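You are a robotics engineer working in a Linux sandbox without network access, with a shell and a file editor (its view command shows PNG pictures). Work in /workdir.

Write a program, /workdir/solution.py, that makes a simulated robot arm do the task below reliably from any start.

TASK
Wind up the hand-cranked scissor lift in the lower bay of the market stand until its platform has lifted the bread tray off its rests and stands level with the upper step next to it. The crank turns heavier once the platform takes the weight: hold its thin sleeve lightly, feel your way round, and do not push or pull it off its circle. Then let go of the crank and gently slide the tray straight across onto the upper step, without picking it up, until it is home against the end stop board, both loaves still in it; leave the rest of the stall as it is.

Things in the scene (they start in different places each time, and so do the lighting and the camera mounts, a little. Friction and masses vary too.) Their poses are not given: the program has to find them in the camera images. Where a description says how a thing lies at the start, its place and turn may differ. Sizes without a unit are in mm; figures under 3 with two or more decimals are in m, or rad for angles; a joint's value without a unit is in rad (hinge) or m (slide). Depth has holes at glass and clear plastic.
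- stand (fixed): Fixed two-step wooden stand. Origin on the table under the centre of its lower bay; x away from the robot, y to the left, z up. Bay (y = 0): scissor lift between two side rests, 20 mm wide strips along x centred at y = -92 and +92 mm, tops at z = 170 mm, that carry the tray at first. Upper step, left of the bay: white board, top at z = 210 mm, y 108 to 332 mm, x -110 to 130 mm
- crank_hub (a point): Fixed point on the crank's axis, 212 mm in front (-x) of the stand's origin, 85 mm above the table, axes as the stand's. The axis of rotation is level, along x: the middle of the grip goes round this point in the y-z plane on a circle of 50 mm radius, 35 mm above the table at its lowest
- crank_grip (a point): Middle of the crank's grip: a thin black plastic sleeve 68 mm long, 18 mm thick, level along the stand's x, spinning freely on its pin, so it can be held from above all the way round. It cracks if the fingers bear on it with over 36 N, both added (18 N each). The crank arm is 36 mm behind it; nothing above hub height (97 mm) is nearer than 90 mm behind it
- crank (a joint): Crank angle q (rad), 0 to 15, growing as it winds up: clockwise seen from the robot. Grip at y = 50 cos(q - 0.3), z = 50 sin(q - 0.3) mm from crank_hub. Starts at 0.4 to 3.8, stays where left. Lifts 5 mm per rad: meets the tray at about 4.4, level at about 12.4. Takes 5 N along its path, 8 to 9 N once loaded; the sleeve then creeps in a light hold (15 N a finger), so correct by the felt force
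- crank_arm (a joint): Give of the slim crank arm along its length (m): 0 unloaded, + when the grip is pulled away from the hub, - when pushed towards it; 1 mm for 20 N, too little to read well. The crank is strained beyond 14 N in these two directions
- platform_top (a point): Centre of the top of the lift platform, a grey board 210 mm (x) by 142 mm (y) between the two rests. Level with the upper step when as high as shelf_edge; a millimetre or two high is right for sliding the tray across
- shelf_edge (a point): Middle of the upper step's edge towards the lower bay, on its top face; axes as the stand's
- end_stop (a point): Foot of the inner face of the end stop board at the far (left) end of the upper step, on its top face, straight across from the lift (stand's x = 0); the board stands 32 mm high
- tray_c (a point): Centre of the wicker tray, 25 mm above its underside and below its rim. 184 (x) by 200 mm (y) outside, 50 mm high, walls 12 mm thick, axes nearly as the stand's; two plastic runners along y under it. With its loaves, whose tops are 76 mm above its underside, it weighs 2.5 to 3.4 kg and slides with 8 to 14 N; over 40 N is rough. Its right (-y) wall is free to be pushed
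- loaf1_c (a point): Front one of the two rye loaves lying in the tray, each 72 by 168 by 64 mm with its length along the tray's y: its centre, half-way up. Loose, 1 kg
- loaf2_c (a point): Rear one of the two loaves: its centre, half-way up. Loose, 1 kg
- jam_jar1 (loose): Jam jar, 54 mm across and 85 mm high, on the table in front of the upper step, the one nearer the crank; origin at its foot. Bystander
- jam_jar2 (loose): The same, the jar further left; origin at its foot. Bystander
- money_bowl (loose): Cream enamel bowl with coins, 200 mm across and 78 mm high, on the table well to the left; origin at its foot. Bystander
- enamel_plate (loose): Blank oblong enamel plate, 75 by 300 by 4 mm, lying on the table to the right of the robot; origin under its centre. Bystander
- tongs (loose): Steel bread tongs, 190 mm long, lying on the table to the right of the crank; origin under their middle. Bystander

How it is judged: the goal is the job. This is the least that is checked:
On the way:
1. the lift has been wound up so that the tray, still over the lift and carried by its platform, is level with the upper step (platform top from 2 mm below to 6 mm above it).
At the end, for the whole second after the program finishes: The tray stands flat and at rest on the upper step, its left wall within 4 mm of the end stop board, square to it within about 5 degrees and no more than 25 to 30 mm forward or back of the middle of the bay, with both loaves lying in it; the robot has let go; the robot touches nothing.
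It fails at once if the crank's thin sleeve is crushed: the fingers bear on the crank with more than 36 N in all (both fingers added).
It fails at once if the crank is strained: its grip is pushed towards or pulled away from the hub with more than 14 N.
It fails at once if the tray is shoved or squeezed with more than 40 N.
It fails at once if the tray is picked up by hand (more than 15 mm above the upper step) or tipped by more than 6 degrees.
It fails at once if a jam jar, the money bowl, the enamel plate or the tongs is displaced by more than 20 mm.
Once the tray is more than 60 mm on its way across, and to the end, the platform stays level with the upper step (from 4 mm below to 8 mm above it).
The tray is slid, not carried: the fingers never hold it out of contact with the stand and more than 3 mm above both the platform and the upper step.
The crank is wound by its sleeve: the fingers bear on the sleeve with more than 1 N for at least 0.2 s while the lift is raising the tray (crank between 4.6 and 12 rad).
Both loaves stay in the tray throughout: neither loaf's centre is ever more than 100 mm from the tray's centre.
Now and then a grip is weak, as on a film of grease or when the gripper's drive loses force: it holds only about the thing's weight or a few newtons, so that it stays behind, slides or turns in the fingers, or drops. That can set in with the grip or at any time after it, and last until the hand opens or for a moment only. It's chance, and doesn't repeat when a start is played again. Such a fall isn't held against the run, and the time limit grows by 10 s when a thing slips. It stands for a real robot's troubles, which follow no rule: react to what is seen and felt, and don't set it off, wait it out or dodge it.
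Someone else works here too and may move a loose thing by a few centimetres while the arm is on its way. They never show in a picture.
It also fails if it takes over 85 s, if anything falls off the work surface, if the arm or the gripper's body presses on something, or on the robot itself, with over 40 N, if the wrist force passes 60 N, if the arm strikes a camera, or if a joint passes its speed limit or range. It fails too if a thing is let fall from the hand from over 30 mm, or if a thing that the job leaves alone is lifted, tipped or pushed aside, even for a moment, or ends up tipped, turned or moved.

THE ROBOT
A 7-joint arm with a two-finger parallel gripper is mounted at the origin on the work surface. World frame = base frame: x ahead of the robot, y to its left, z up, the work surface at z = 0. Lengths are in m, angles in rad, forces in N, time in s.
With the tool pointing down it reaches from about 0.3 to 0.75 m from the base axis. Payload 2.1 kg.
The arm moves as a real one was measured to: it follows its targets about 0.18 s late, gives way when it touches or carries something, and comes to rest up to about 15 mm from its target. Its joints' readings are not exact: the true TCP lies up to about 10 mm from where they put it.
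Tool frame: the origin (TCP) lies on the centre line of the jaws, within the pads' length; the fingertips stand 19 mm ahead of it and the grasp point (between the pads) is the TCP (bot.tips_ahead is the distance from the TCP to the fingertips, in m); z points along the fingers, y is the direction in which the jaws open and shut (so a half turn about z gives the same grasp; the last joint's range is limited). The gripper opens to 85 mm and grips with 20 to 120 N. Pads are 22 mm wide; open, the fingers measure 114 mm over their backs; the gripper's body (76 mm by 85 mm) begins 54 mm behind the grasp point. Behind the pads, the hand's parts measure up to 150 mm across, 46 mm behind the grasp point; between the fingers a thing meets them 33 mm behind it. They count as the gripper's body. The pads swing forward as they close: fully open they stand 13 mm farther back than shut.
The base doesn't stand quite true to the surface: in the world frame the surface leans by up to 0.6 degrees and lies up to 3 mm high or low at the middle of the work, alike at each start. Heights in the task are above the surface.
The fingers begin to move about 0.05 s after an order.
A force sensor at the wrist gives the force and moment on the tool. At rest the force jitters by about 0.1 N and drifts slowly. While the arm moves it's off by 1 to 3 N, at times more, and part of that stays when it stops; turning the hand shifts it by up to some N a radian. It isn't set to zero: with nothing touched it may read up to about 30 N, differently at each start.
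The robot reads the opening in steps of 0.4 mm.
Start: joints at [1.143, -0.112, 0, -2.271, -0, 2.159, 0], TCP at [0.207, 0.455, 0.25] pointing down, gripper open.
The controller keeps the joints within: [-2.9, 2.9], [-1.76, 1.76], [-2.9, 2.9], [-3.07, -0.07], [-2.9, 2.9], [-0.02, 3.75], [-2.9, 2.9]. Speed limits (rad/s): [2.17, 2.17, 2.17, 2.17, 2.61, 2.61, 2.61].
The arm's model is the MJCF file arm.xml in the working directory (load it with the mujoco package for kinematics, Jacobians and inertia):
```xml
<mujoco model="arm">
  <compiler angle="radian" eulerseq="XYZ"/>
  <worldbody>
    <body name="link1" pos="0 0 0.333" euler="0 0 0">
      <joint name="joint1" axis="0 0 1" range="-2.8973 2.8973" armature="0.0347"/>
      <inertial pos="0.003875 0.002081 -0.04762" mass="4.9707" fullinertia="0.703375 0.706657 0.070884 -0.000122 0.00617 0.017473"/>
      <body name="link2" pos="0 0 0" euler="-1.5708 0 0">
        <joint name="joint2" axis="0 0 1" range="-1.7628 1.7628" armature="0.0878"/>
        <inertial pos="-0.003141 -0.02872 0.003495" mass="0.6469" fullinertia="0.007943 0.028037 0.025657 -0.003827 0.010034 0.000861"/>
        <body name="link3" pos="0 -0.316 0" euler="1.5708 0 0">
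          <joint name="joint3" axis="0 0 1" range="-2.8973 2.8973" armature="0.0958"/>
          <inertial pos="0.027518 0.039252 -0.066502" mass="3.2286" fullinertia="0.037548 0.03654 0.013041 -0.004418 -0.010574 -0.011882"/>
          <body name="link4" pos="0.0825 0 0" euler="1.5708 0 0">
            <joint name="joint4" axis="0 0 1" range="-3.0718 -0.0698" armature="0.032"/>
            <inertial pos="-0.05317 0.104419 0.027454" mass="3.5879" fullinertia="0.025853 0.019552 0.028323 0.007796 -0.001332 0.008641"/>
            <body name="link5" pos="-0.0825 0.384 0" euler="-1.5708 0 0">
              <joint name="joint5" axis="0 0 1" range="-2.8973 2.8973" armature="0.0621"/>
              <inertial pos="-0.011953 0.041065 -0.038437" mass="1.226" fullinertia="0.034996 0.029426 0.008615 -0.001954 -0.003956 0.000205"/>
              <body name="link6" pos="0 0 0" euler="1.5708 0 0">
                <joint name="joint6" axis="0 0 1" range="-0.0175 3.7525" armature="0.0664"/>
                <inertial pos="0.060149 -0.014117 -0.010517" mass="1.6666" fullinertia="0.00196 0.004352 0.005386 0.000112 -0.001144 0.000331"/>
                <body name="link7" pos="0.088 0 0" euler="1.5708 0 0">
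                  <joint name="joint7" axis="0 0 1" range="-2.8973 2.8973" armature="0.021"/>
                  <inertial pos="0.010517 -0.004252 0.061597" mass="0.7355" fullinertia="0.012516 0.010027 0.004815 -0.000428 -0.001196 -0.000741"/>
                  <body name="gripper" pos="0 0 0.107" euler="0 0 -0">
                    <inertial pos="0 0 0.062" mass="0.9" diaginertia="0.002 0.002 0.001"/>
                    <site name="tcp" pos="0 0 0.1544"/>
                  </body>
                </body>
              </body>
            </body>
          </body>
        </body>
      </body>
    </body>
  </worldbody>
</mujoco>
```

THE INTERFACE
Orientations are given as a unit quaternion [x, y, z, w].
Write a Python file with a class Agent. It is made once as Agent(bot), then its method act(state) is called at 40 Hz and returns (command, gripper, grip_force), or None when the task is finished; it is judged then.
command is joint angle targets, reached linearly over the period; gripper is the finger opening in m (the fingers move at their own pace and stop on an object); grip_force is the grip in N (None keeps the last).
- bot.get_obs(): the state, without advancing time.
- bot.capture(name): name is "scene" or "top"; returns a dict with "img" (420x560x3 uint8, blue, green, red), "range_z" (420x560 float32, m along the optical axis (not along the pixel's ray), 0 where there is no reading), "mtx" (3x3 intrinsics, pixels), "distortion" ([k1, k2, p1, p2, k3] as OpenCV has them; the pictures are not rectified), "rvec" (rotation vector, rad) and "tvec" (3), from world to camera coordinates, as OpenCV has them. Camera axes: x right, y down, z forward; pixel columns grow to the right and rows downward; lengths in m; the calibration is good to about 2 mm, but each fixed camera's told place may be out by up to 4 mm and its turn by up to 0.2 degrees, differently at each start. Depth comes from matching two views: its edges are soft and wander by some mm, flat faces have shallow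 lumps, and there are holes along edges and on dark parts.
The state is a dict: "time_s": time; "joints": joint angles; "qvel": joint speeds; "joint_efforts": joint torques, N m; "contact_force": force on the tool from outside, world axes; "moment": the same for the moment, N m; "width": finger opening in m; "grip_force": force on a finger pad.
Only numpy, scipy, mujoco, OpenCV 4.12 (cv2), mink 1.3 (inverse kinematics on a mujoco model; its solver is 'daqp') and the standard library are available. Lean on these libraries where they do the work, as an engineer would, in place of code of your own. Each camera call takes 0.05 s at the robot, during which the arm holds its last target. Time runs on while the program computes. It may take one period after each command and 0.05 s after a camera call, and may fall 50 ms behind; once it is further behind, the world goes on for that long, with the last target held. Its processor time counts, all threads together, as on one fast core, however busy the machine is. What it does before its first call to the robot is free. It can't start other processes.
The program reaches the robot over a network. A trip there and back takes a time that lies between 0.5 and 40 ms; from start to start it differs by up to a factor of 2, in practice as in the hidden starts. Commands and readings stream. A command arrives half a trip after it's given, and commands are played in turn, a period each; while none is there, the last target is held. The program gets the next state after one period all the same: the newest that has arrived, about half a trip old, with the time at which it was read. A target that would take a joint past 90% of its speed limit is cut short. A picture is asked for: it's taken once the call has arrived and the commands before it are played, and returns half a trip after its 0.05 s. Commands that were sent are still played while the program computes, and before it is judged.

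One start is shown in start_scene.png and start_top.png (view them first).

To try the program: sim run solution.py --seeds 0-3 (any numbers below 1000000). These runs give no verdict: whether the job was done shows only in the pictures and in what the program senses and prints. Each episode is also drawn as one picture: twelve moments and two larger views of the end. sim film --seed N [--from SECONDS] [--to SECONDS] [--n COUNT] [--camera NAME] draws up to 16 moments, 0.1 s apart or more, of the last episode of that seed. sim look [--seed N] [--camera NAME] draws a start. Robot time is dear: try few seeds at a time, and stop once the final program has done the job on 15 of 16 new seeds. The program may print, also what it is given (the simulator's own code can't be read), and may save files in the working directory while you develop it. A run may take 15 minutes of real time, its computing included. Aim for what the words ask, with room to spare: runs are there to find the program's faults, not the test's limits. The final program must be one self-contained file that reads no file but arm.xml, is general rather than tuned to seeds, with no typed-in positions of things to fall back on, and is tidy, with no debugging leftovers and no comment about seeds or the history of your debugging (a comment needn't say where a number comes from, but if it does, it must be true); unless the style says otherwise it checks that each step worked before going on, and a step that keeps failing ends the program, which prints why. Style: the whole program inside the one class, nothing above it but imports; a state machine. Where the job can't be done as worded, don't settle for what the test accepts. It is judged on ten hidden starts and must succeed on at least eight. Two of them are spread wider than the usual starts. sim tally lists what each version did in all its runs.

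View /workdir/start_scene.png

View /workdir/start_top.png

```bash
cd /workdir; ls -la; sim --help; sim run --help; sim look --help; sim film --help; nproc; python -V
```

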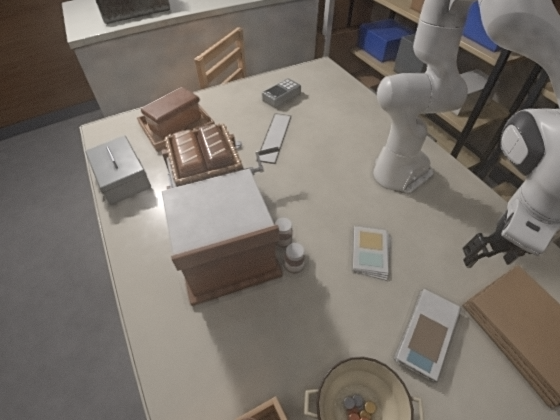

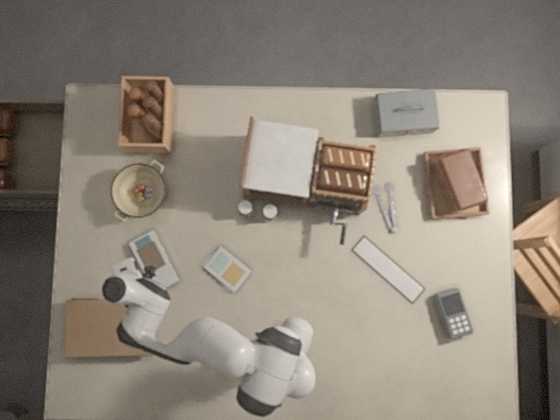

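```text
total 644
drwxr-xr-x  3 agent agent   4096 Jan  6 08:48 .
drwxr-xr-x 23 root  root    4096 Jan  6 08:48 ..
-rw-r--r--  1 agent agent   2535 Jan  1  1970 arm.xml
drwxr-xr-x  2 agent agent   4096 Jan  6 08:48 pics
-rw-r--r--  1 agent agent 304457 Jan  1  1970 start_scene.png
-rw-r--r--  1 agent agent 332381 Jan  1  1970 start_top.png
usage: sim [-h] {run,look,film,tally} ...

positional arguments:
  {run,look,film,tally}

options:
  -h, --help            show this help message and exit
usage: sim run [-h] [--seeds SEEDS] [--film] program

positional arguments:
  program

options:
  -h, --help     show this help message and exit
  --seeds SEEDS
  --film
usage: sim look [-h] [--seed SEED] [--camera CAMERA]

options:
  -h, --help       show this help message and exit
  --seed SEED
  --camera CAMERA
usage: sim film [-h] [--seed SEED] [--from START] [--to STOP] [--n N]
                [--camera CAMERA]

options:
  -h, --help       show this help message and exit
  --seed SEED
  --from START
  --to STOP
  --n N
  --camera CAMERA
4
Python 3.13.15
```

```bash
cd /workdir; mkdir -p dev data; cat > dev/cap.py <<'E'
import numpy as np, pickle, time, os
class Agent:
    def __init__(s,bot):
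        s.bot=bot; s.n=0
    def act(s,st):
        b=s.bot
        d={'st':st,'top':[b.capture('top') for i in range(4)],'scene':[b.capture('scene') for i in range(4)]}
        k=len(os.listdir('/workdir/data'))
        pickle.dump(d,open('/workdir/data/c%02d.pkl'%k,'wb'))
        print(k,st,b.tips_ahead,[a for a in dir(b) if a[0]!='_'])
        return None
E
time sim run dev/cap.py --seeds 0-0; ls data pics; sim tally
```

```text
seed 0: ran (1.73 s)
  peaks (forces smoothed over 0.04 s; joint_speed as a share of its limit): {'wrist_N': 0.05, 'joint_speed': 0.0}
  printed:
    0 {'time_s': 0.0, 'joints': array([ 1.14299324e+00, -1.08187625e-01,  1.27806813e-05, -2.27052995e+00,
           -3.68381640e-07,  2.15911087e+00,  1.23988356e-05]), 'qvel': array([-3.38163951e-03, -1.37734076e-03, -3.00147987e-03,  9.87350309e-05,
            1.79722934e-03,  5.05553342e-03,  5.24490077e-04]), 'joint_efforts': array([ 2.21883150e-02, -2.67811712e+01, -8.86563449e-02,  2.25826805e+01,
            5.73470207e-01,  2.49352378e+00,  1.38748546e-02]), 'contact_force': array([  3.37851666,   6.44968018, -10.80041806]), 'moment': array([ 0.15416414, -0.20329911, -0.07641726]), 'grip_force': 0.0, 'width': 0.08532000000000001} 0.019 ['IKError', 'capture', 'get_obs', 'tips_ahead']
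1 run
data:
c00.pkl

pics:
version 1, dev/cap.py: 1 runs, on seeds 0; peak wrist force 0 N, highest fall 0 mm, largest shift of a thing to be left alone 0 mm
The program as it stands hasn't run.

real	0m4.804s
user	0m0.018s
sys	0m0.011s
```

```bash
cd /workdir; sim run dev/cap.py --seeds 1-7 | grep -v '^ ' ; cat > dev/v.py <<'E'
import pickle,numpy as np,cv2
np.set_printoptions(precision=4,suppress=True)
rows=[]
for k in range(8):
    d=pickle.load(open('data/c%02d.pkl'%k,'rb'))
    for n in('top','scene'):
        c=d[n][0]; R=cv2.Rodrigues(np.array(c['rvec']))[0]
        if k<2: print(n,c['mtx'],c['distortion'],-R.T@np.ravel(c['tvec']),R[2])
    rows.append(d['top'][0]['img'])
cv2.imwrite('pics/tops.png',np.vstack([np.hstack(rows[i:i+2]) for i in range(0,8,2)]))
d=pickle.load(open('data/c00.pkl','rb'))
out=[]
for n,(x,y) in(('top',(230,105)),('scene',(150,100))):
    c=d[n][0]
    im=cv2.resize(c['img'][y:y+160,x:x+170],None,fx=5,fy=5,interpolation=cv2.INTER_CUBIC)
    z=c['range_z'][y:y+160,x:x+170]; lo,hi=np.percentile(z[z>0],[1,99])
    zz=cv2.applyColorMap(np.clip((z-lo)/(hi-lo)*255,0,255).astype('u1'),cv2.COLORMAP_JET); zz[z==0]=0
    out.append(np.hstack([im,cv2.resize(zz,None,fx=5,fy=5,interpolation=0)]))
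cv2.imwrite('pics/zoom.png',np.vstack(out))
E
python dev/v.py
```

View /workdir/pics/tops.png

View /workdir/pics/zoom.png

```text
seed 1: ran (1.74 s)
seed 2: ran (1.73 s)
seed 3: ran (1.72 s)
seed 4: ran (1.73 s)
seed 5: ran (1.74 s)
seed 6: ran (1.73 s)
seed 7: ran (1.73 s)
7 run
top [[537.2537   0.     279.1389]
 [  0.     537.2537 206.4102]
 [  0.       0.       1.    ]] [-0.0058  0.      0.      0.      0.    ] [ 0.2419 -0.0151  1.993 ] [ 0.1295  0.0071 -0.9915]
scene [[330.0221   0.     282.8645]
 [  0.     330.0221 204.3238]
 [  0.       0.       1.    ]] [-0.0796  0.      0.      0.      0.    ] [0.7279 0.5214 0.8799] [-0.2727 -0.5395 -0.7966]
top [[537.2537   0.     279.1389]
 [  0.     537.2537 206.4102]
 [  0.       0.       1.    ]] [-0.0058  0.      0.      0.      0.    ] [0.2365 0.0124 2.019 ] [ 0.1327 -0.007  -0.9911]
scene [[330.0221   0.     282.8645]
 [  0.     330.0221 204.3238]
 [  0.       0.       1.    ]] [-0.0796  0.      0.      0.      0.    ] [0.7479 0.5261 0.8678] [-0.2756 -0.5573 -0.7832]
```

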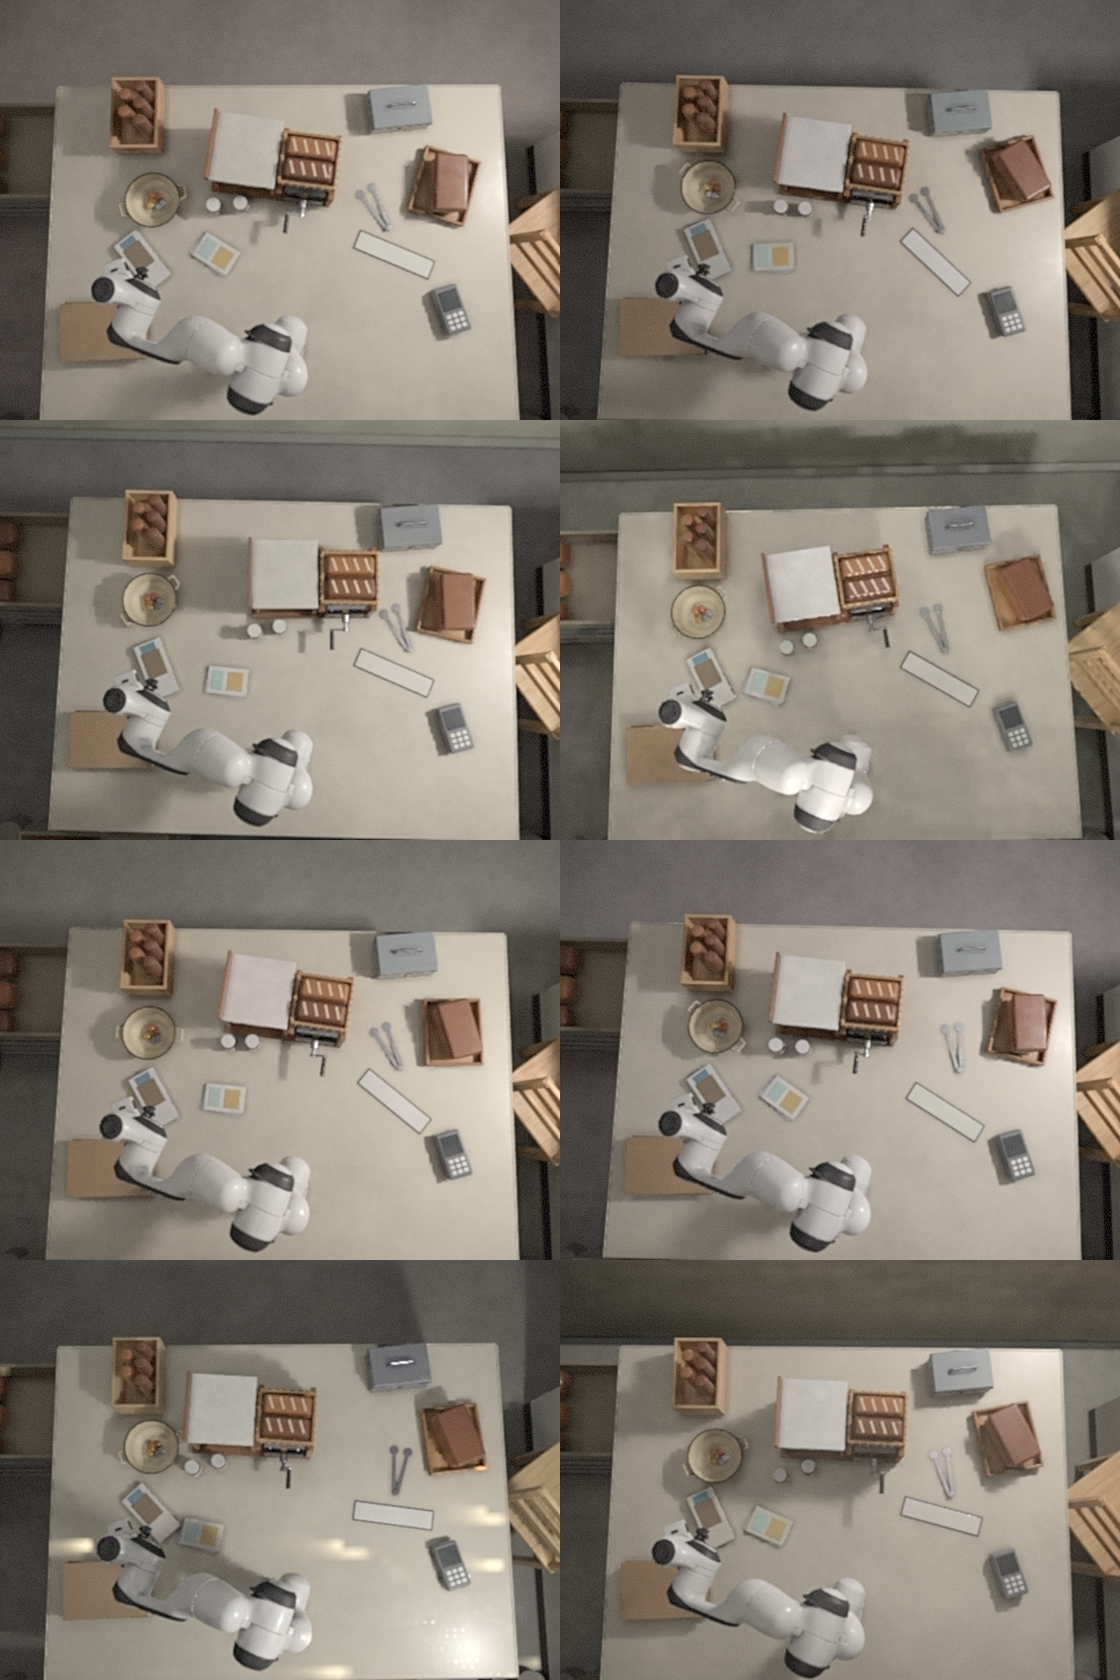

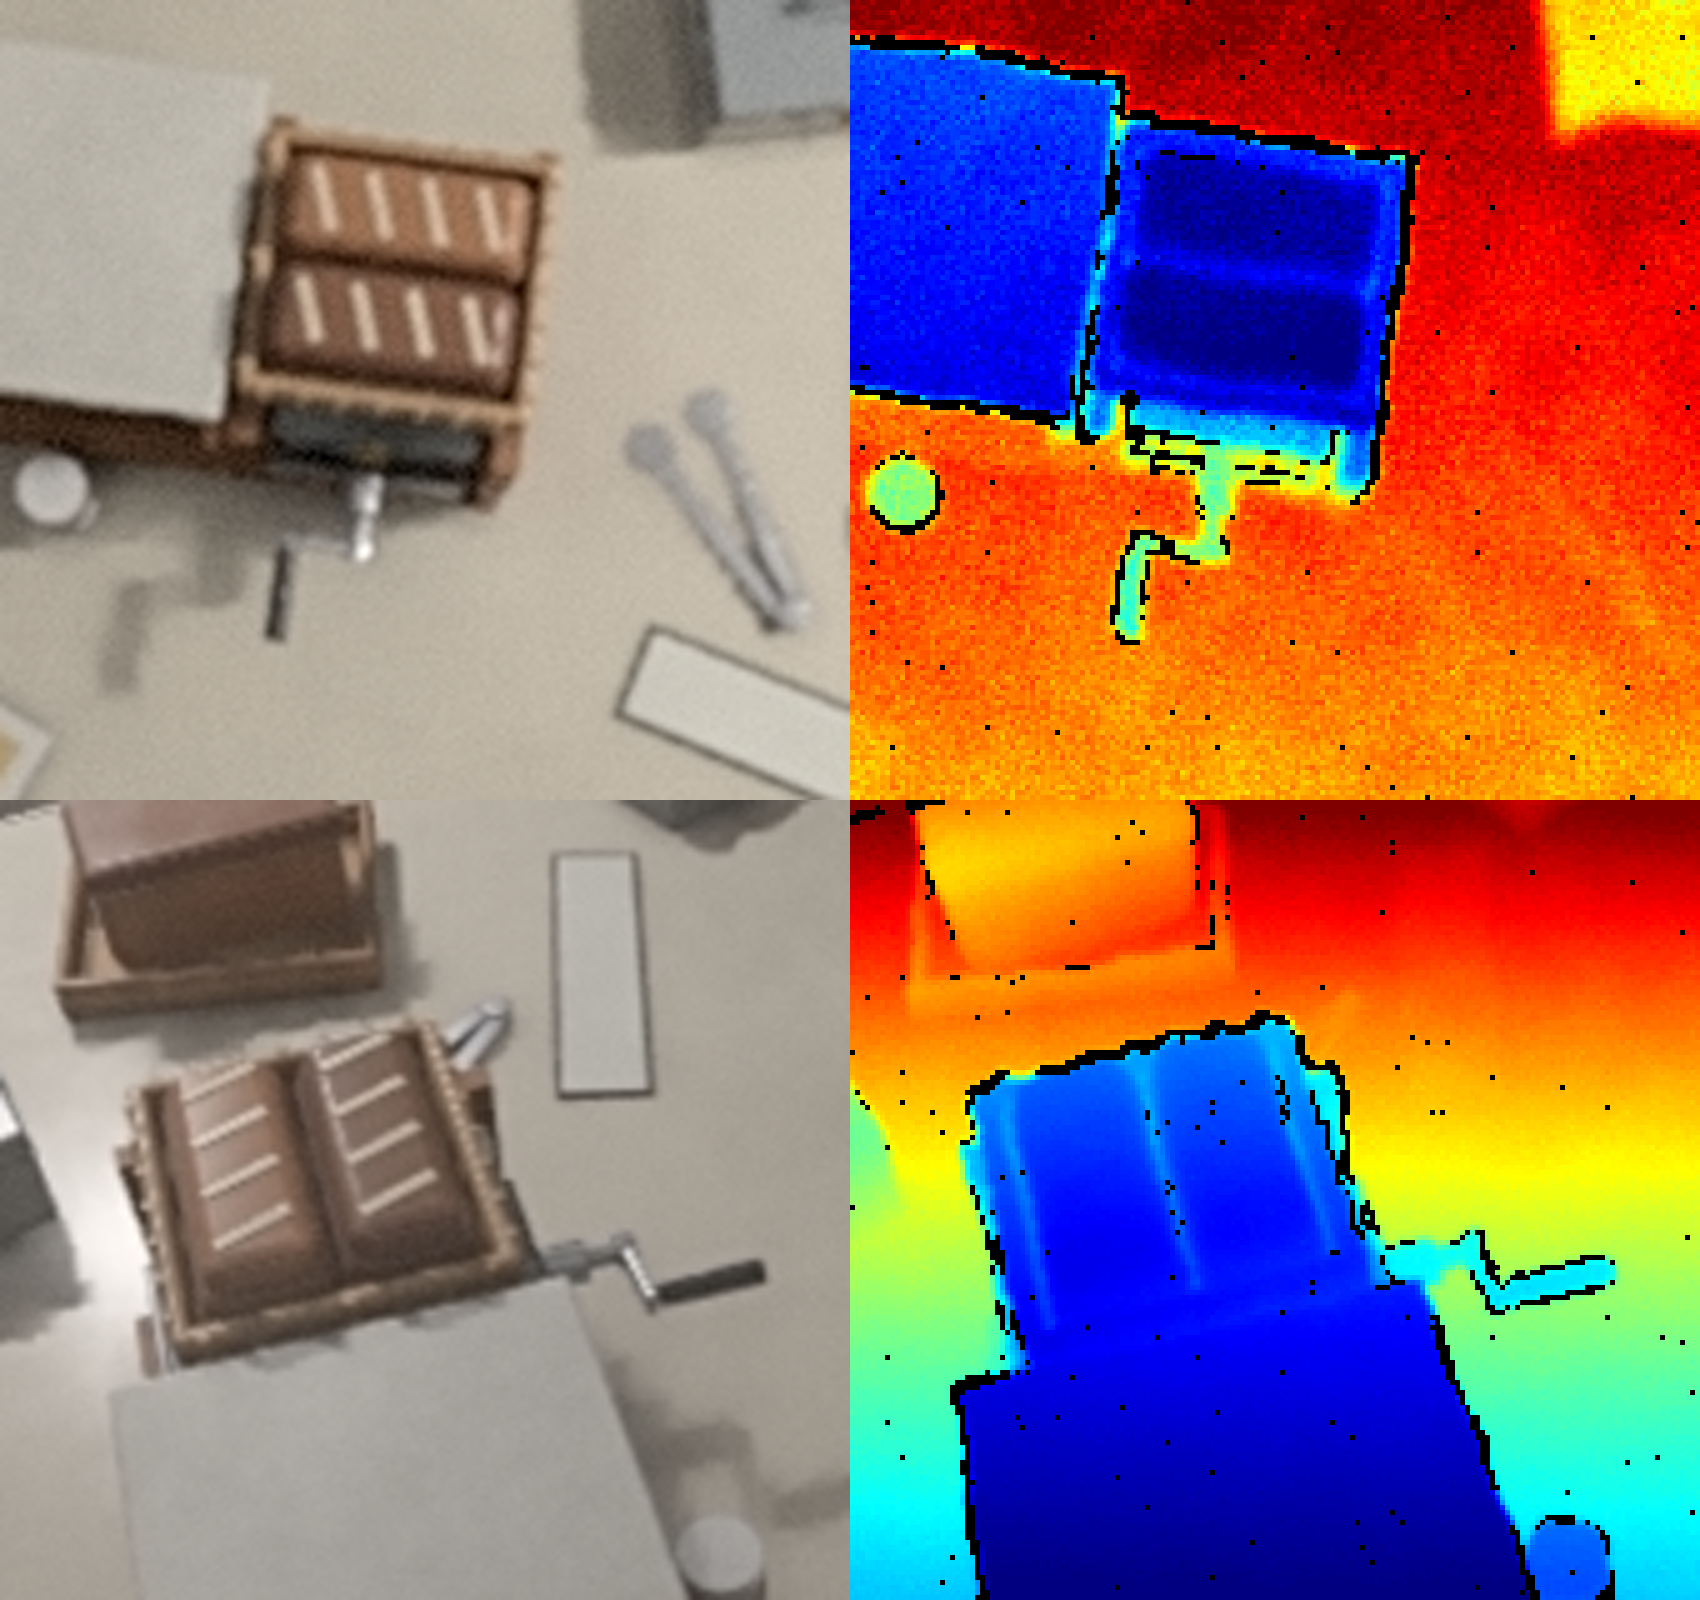

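```bash
cd /workdir; cat > dev/u.py <<'E'
import pickle,numpy as np,cv2
np.set_printoptions(precision=4,suppress=True,linewidth=150)
def cloud(cs):
    c=cs[0]; Z=np.array([k['range_z'] for k in cs]); n=(Z>0).sum(0); z=Z.sum(0)/np.maximum(n,1)
    v,u=np.mgrid[:420,:560]
    r=cv2.undistortPoints(np.stack([u,v],-1).reshape(-1,1,2).astype('f8'),np.array(c['mtx']),np.array(c['distortion'])).reshape(420,560,2)
    P=np.dstack([r*z[...,None],z]); R=cv2.Rodrigues(np.array(c['rvec']))[0]
    return (P-np.ravel(c['tvec']))@R, n>=len(cs)/2, np.mean([k['img'] for k in cs],0)
def plane(P):
    m=np.abs(P[:,2])<0.025
    for t in(.01,.006,.004,.004):
        a=np.linalg.lstsq(np.c_[P[m,:2],np.ones(m.sum())],P[m,2],rcond=None)[0]
        r=P[:,2]-P[:,:2]@a[:2]-a[2]; m=np.abs(r)<t
    return a,r[m].std()
E
cat > dev/v2.py <<'E'
from u import *
import matplotlib; matplotlib.use('Agg'); import matplotlib.pyplot as plt
E
python dev/v2.py; cat > dev/v2.py <<'E'
from u import *
ims=[]
for k in range(8):
    d=pickle.load(open('data/c%02d.pkl'%k,'rb')); row=[]
    for n in('top','scene'):
        P,ok,im=cloud(d[n]); m=ok&(P[...,0]>.15)&(P[...,0]<.8)&(abs(P[...,1])<.55)
        a,s=plane(P[m]); h=P[...,2]-P[...,:2]@a[:2]-a[2]
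        st=m&(abs(h-.21)<.008)
        print(k,n,a,a@[.5,0,1],s,'step',np.median(h[st]),h[st].std(),'temporal',np.std((d[n][0]['range_z']-d[n][1]['range_z'])[st&(d[n][0]['range_z']>0)&(d[n][1]['range_z']>0)])/1.41)
        if k in(0,3,6):
            o=np.zeros((500,700,3),'u1'); Q=P[m]; hh=h[m]; i=np.argsort(hh)
            col=cv2.applyColorMap(np.clip(hh/.27*255,0,255).astype('u1')[:,None],cv2.COLORMAP_TURBO)[:,0]
            for j in i: cv2.circle(o,(int((.45-Q[j,1])*1000),int((.8-Q[j,0])*1000)),1,col[j].tolist(),-1)
            row.append(o)
    if row: ims.append(np.hstack(row))
cv2.imwrite('pics/h.png',np.vstack(ims))
E
python dev/v2.py
```

View /workdir/pics/h.png

```text
0 top [ 0.0049  0.0094 -0.0031] -0.000630534532873967 0.0021317739801201417 step 0.20831153318680315 0.00324145940899625 temporal 0.0050500035
0 scene [ 0.0015  0.0104 -0.0008] -9.45796925651411e-05 0.00131337436540832 step 0.2094582585280029 0.0024544761207346316 temporal 0.0019008426
1 top [ 0.007   0.0087 -0.0055] -0.002032842979765589 0.002144684676086199 step 0.2111145874514109 0.003233897725979534 temporal 0.005208987
1 scene [ 0.005   0.0121 -0.0077] -0.005176686081906551 0.0013581277345824005 step 0.20923927032404935 0.0025245233517994024 temporal 0.0018055893
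2 top [ 0.0027  0.0062 -0.0075] -0.006120060065954794 0.0021357299719635763 step 0.2111723531269062 0.0032235870408137746 temporal 0.005280701
2 scene [ 0.0058  0.0072 -0.005 ] -0.0020863941795467374 0.0012952737391654812 step 0.2093093648822748 0.0025232784048848564 temporal 0.0020666202
3 top [ 0.0051  0.0122 -0.0064] -0.0038257898190955856 0.002146592201952395 step 0.20812002410815553 0.0033810272457426974 temporal 0.0052508432
3 scene [ 0.0055  0.0102 -0.0077] -0.004985967812654186 0.0012847082377552628 step 0.20930972176909676 0.0024048567182297746 temporal 0.0016496436
4 top [ 0.004   0.0078 -0.0056] -0.003572698049150537 0.0021418663025677444 step 0.20966764850491948 0.0032765250525968446 temporal 0.0052806963
4 scene [ 0.0036  0.0098 -0.0031] -0.0012533339315191512 0.0013304732711097876 step 0.20943382805456934 0.0024481001454418156 temporal 0.0018682177
5 top [ 0.0059  0.0086 -0.0048] -0.0018962874042020364 0.0021411867446839636 step 0.20924188762437199 0.00328882150423524 temporal 0.0052778306
5 scene [ 0.0028  0.0085 -0.0049] -0.0034526902968692935 0.0013136597432898895 step 0.20974501852200875 0.0022938833137536893 temporal 0.0017021039
6 top [ 0.0041  0.0102 -0.0058] -0.003764604022627423 0.002145963052483086 step 0.20906346785613308 0.0034577315945764873 temporal 0.0050303205
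6 scene [ 0.0039  0.0077 -0.0046] -0.0026551259363598798 0.00140623421276929 step 0.2096579625770819 0.0022492677231895656 temporal 0.0017746318
7 top [ 0.0042  0.0059 -0.009 ] -0.006841554361398784 0.0021496381563408514 step 0.20971101407669201 0.003121738804333228 temporal 0.0051028454
7 scene [ 0.0064  0.0077 -0.0042] -0.0010187831990691055 0.001299633592090488 step 0.2094420029298168 0.0024619797810471102 temporal 0.0019262267
Traceback (most recent call last):
  File "/workdir/dev/v2.py", line 2, in <module>
    import matplotlib; matplotlib.use('Agg'); import matplotlib.pyplot as plt
    ^^^^^^^^^^^^^^^^^
ModuleNotFoundError: No module named 'matplotlib'
```

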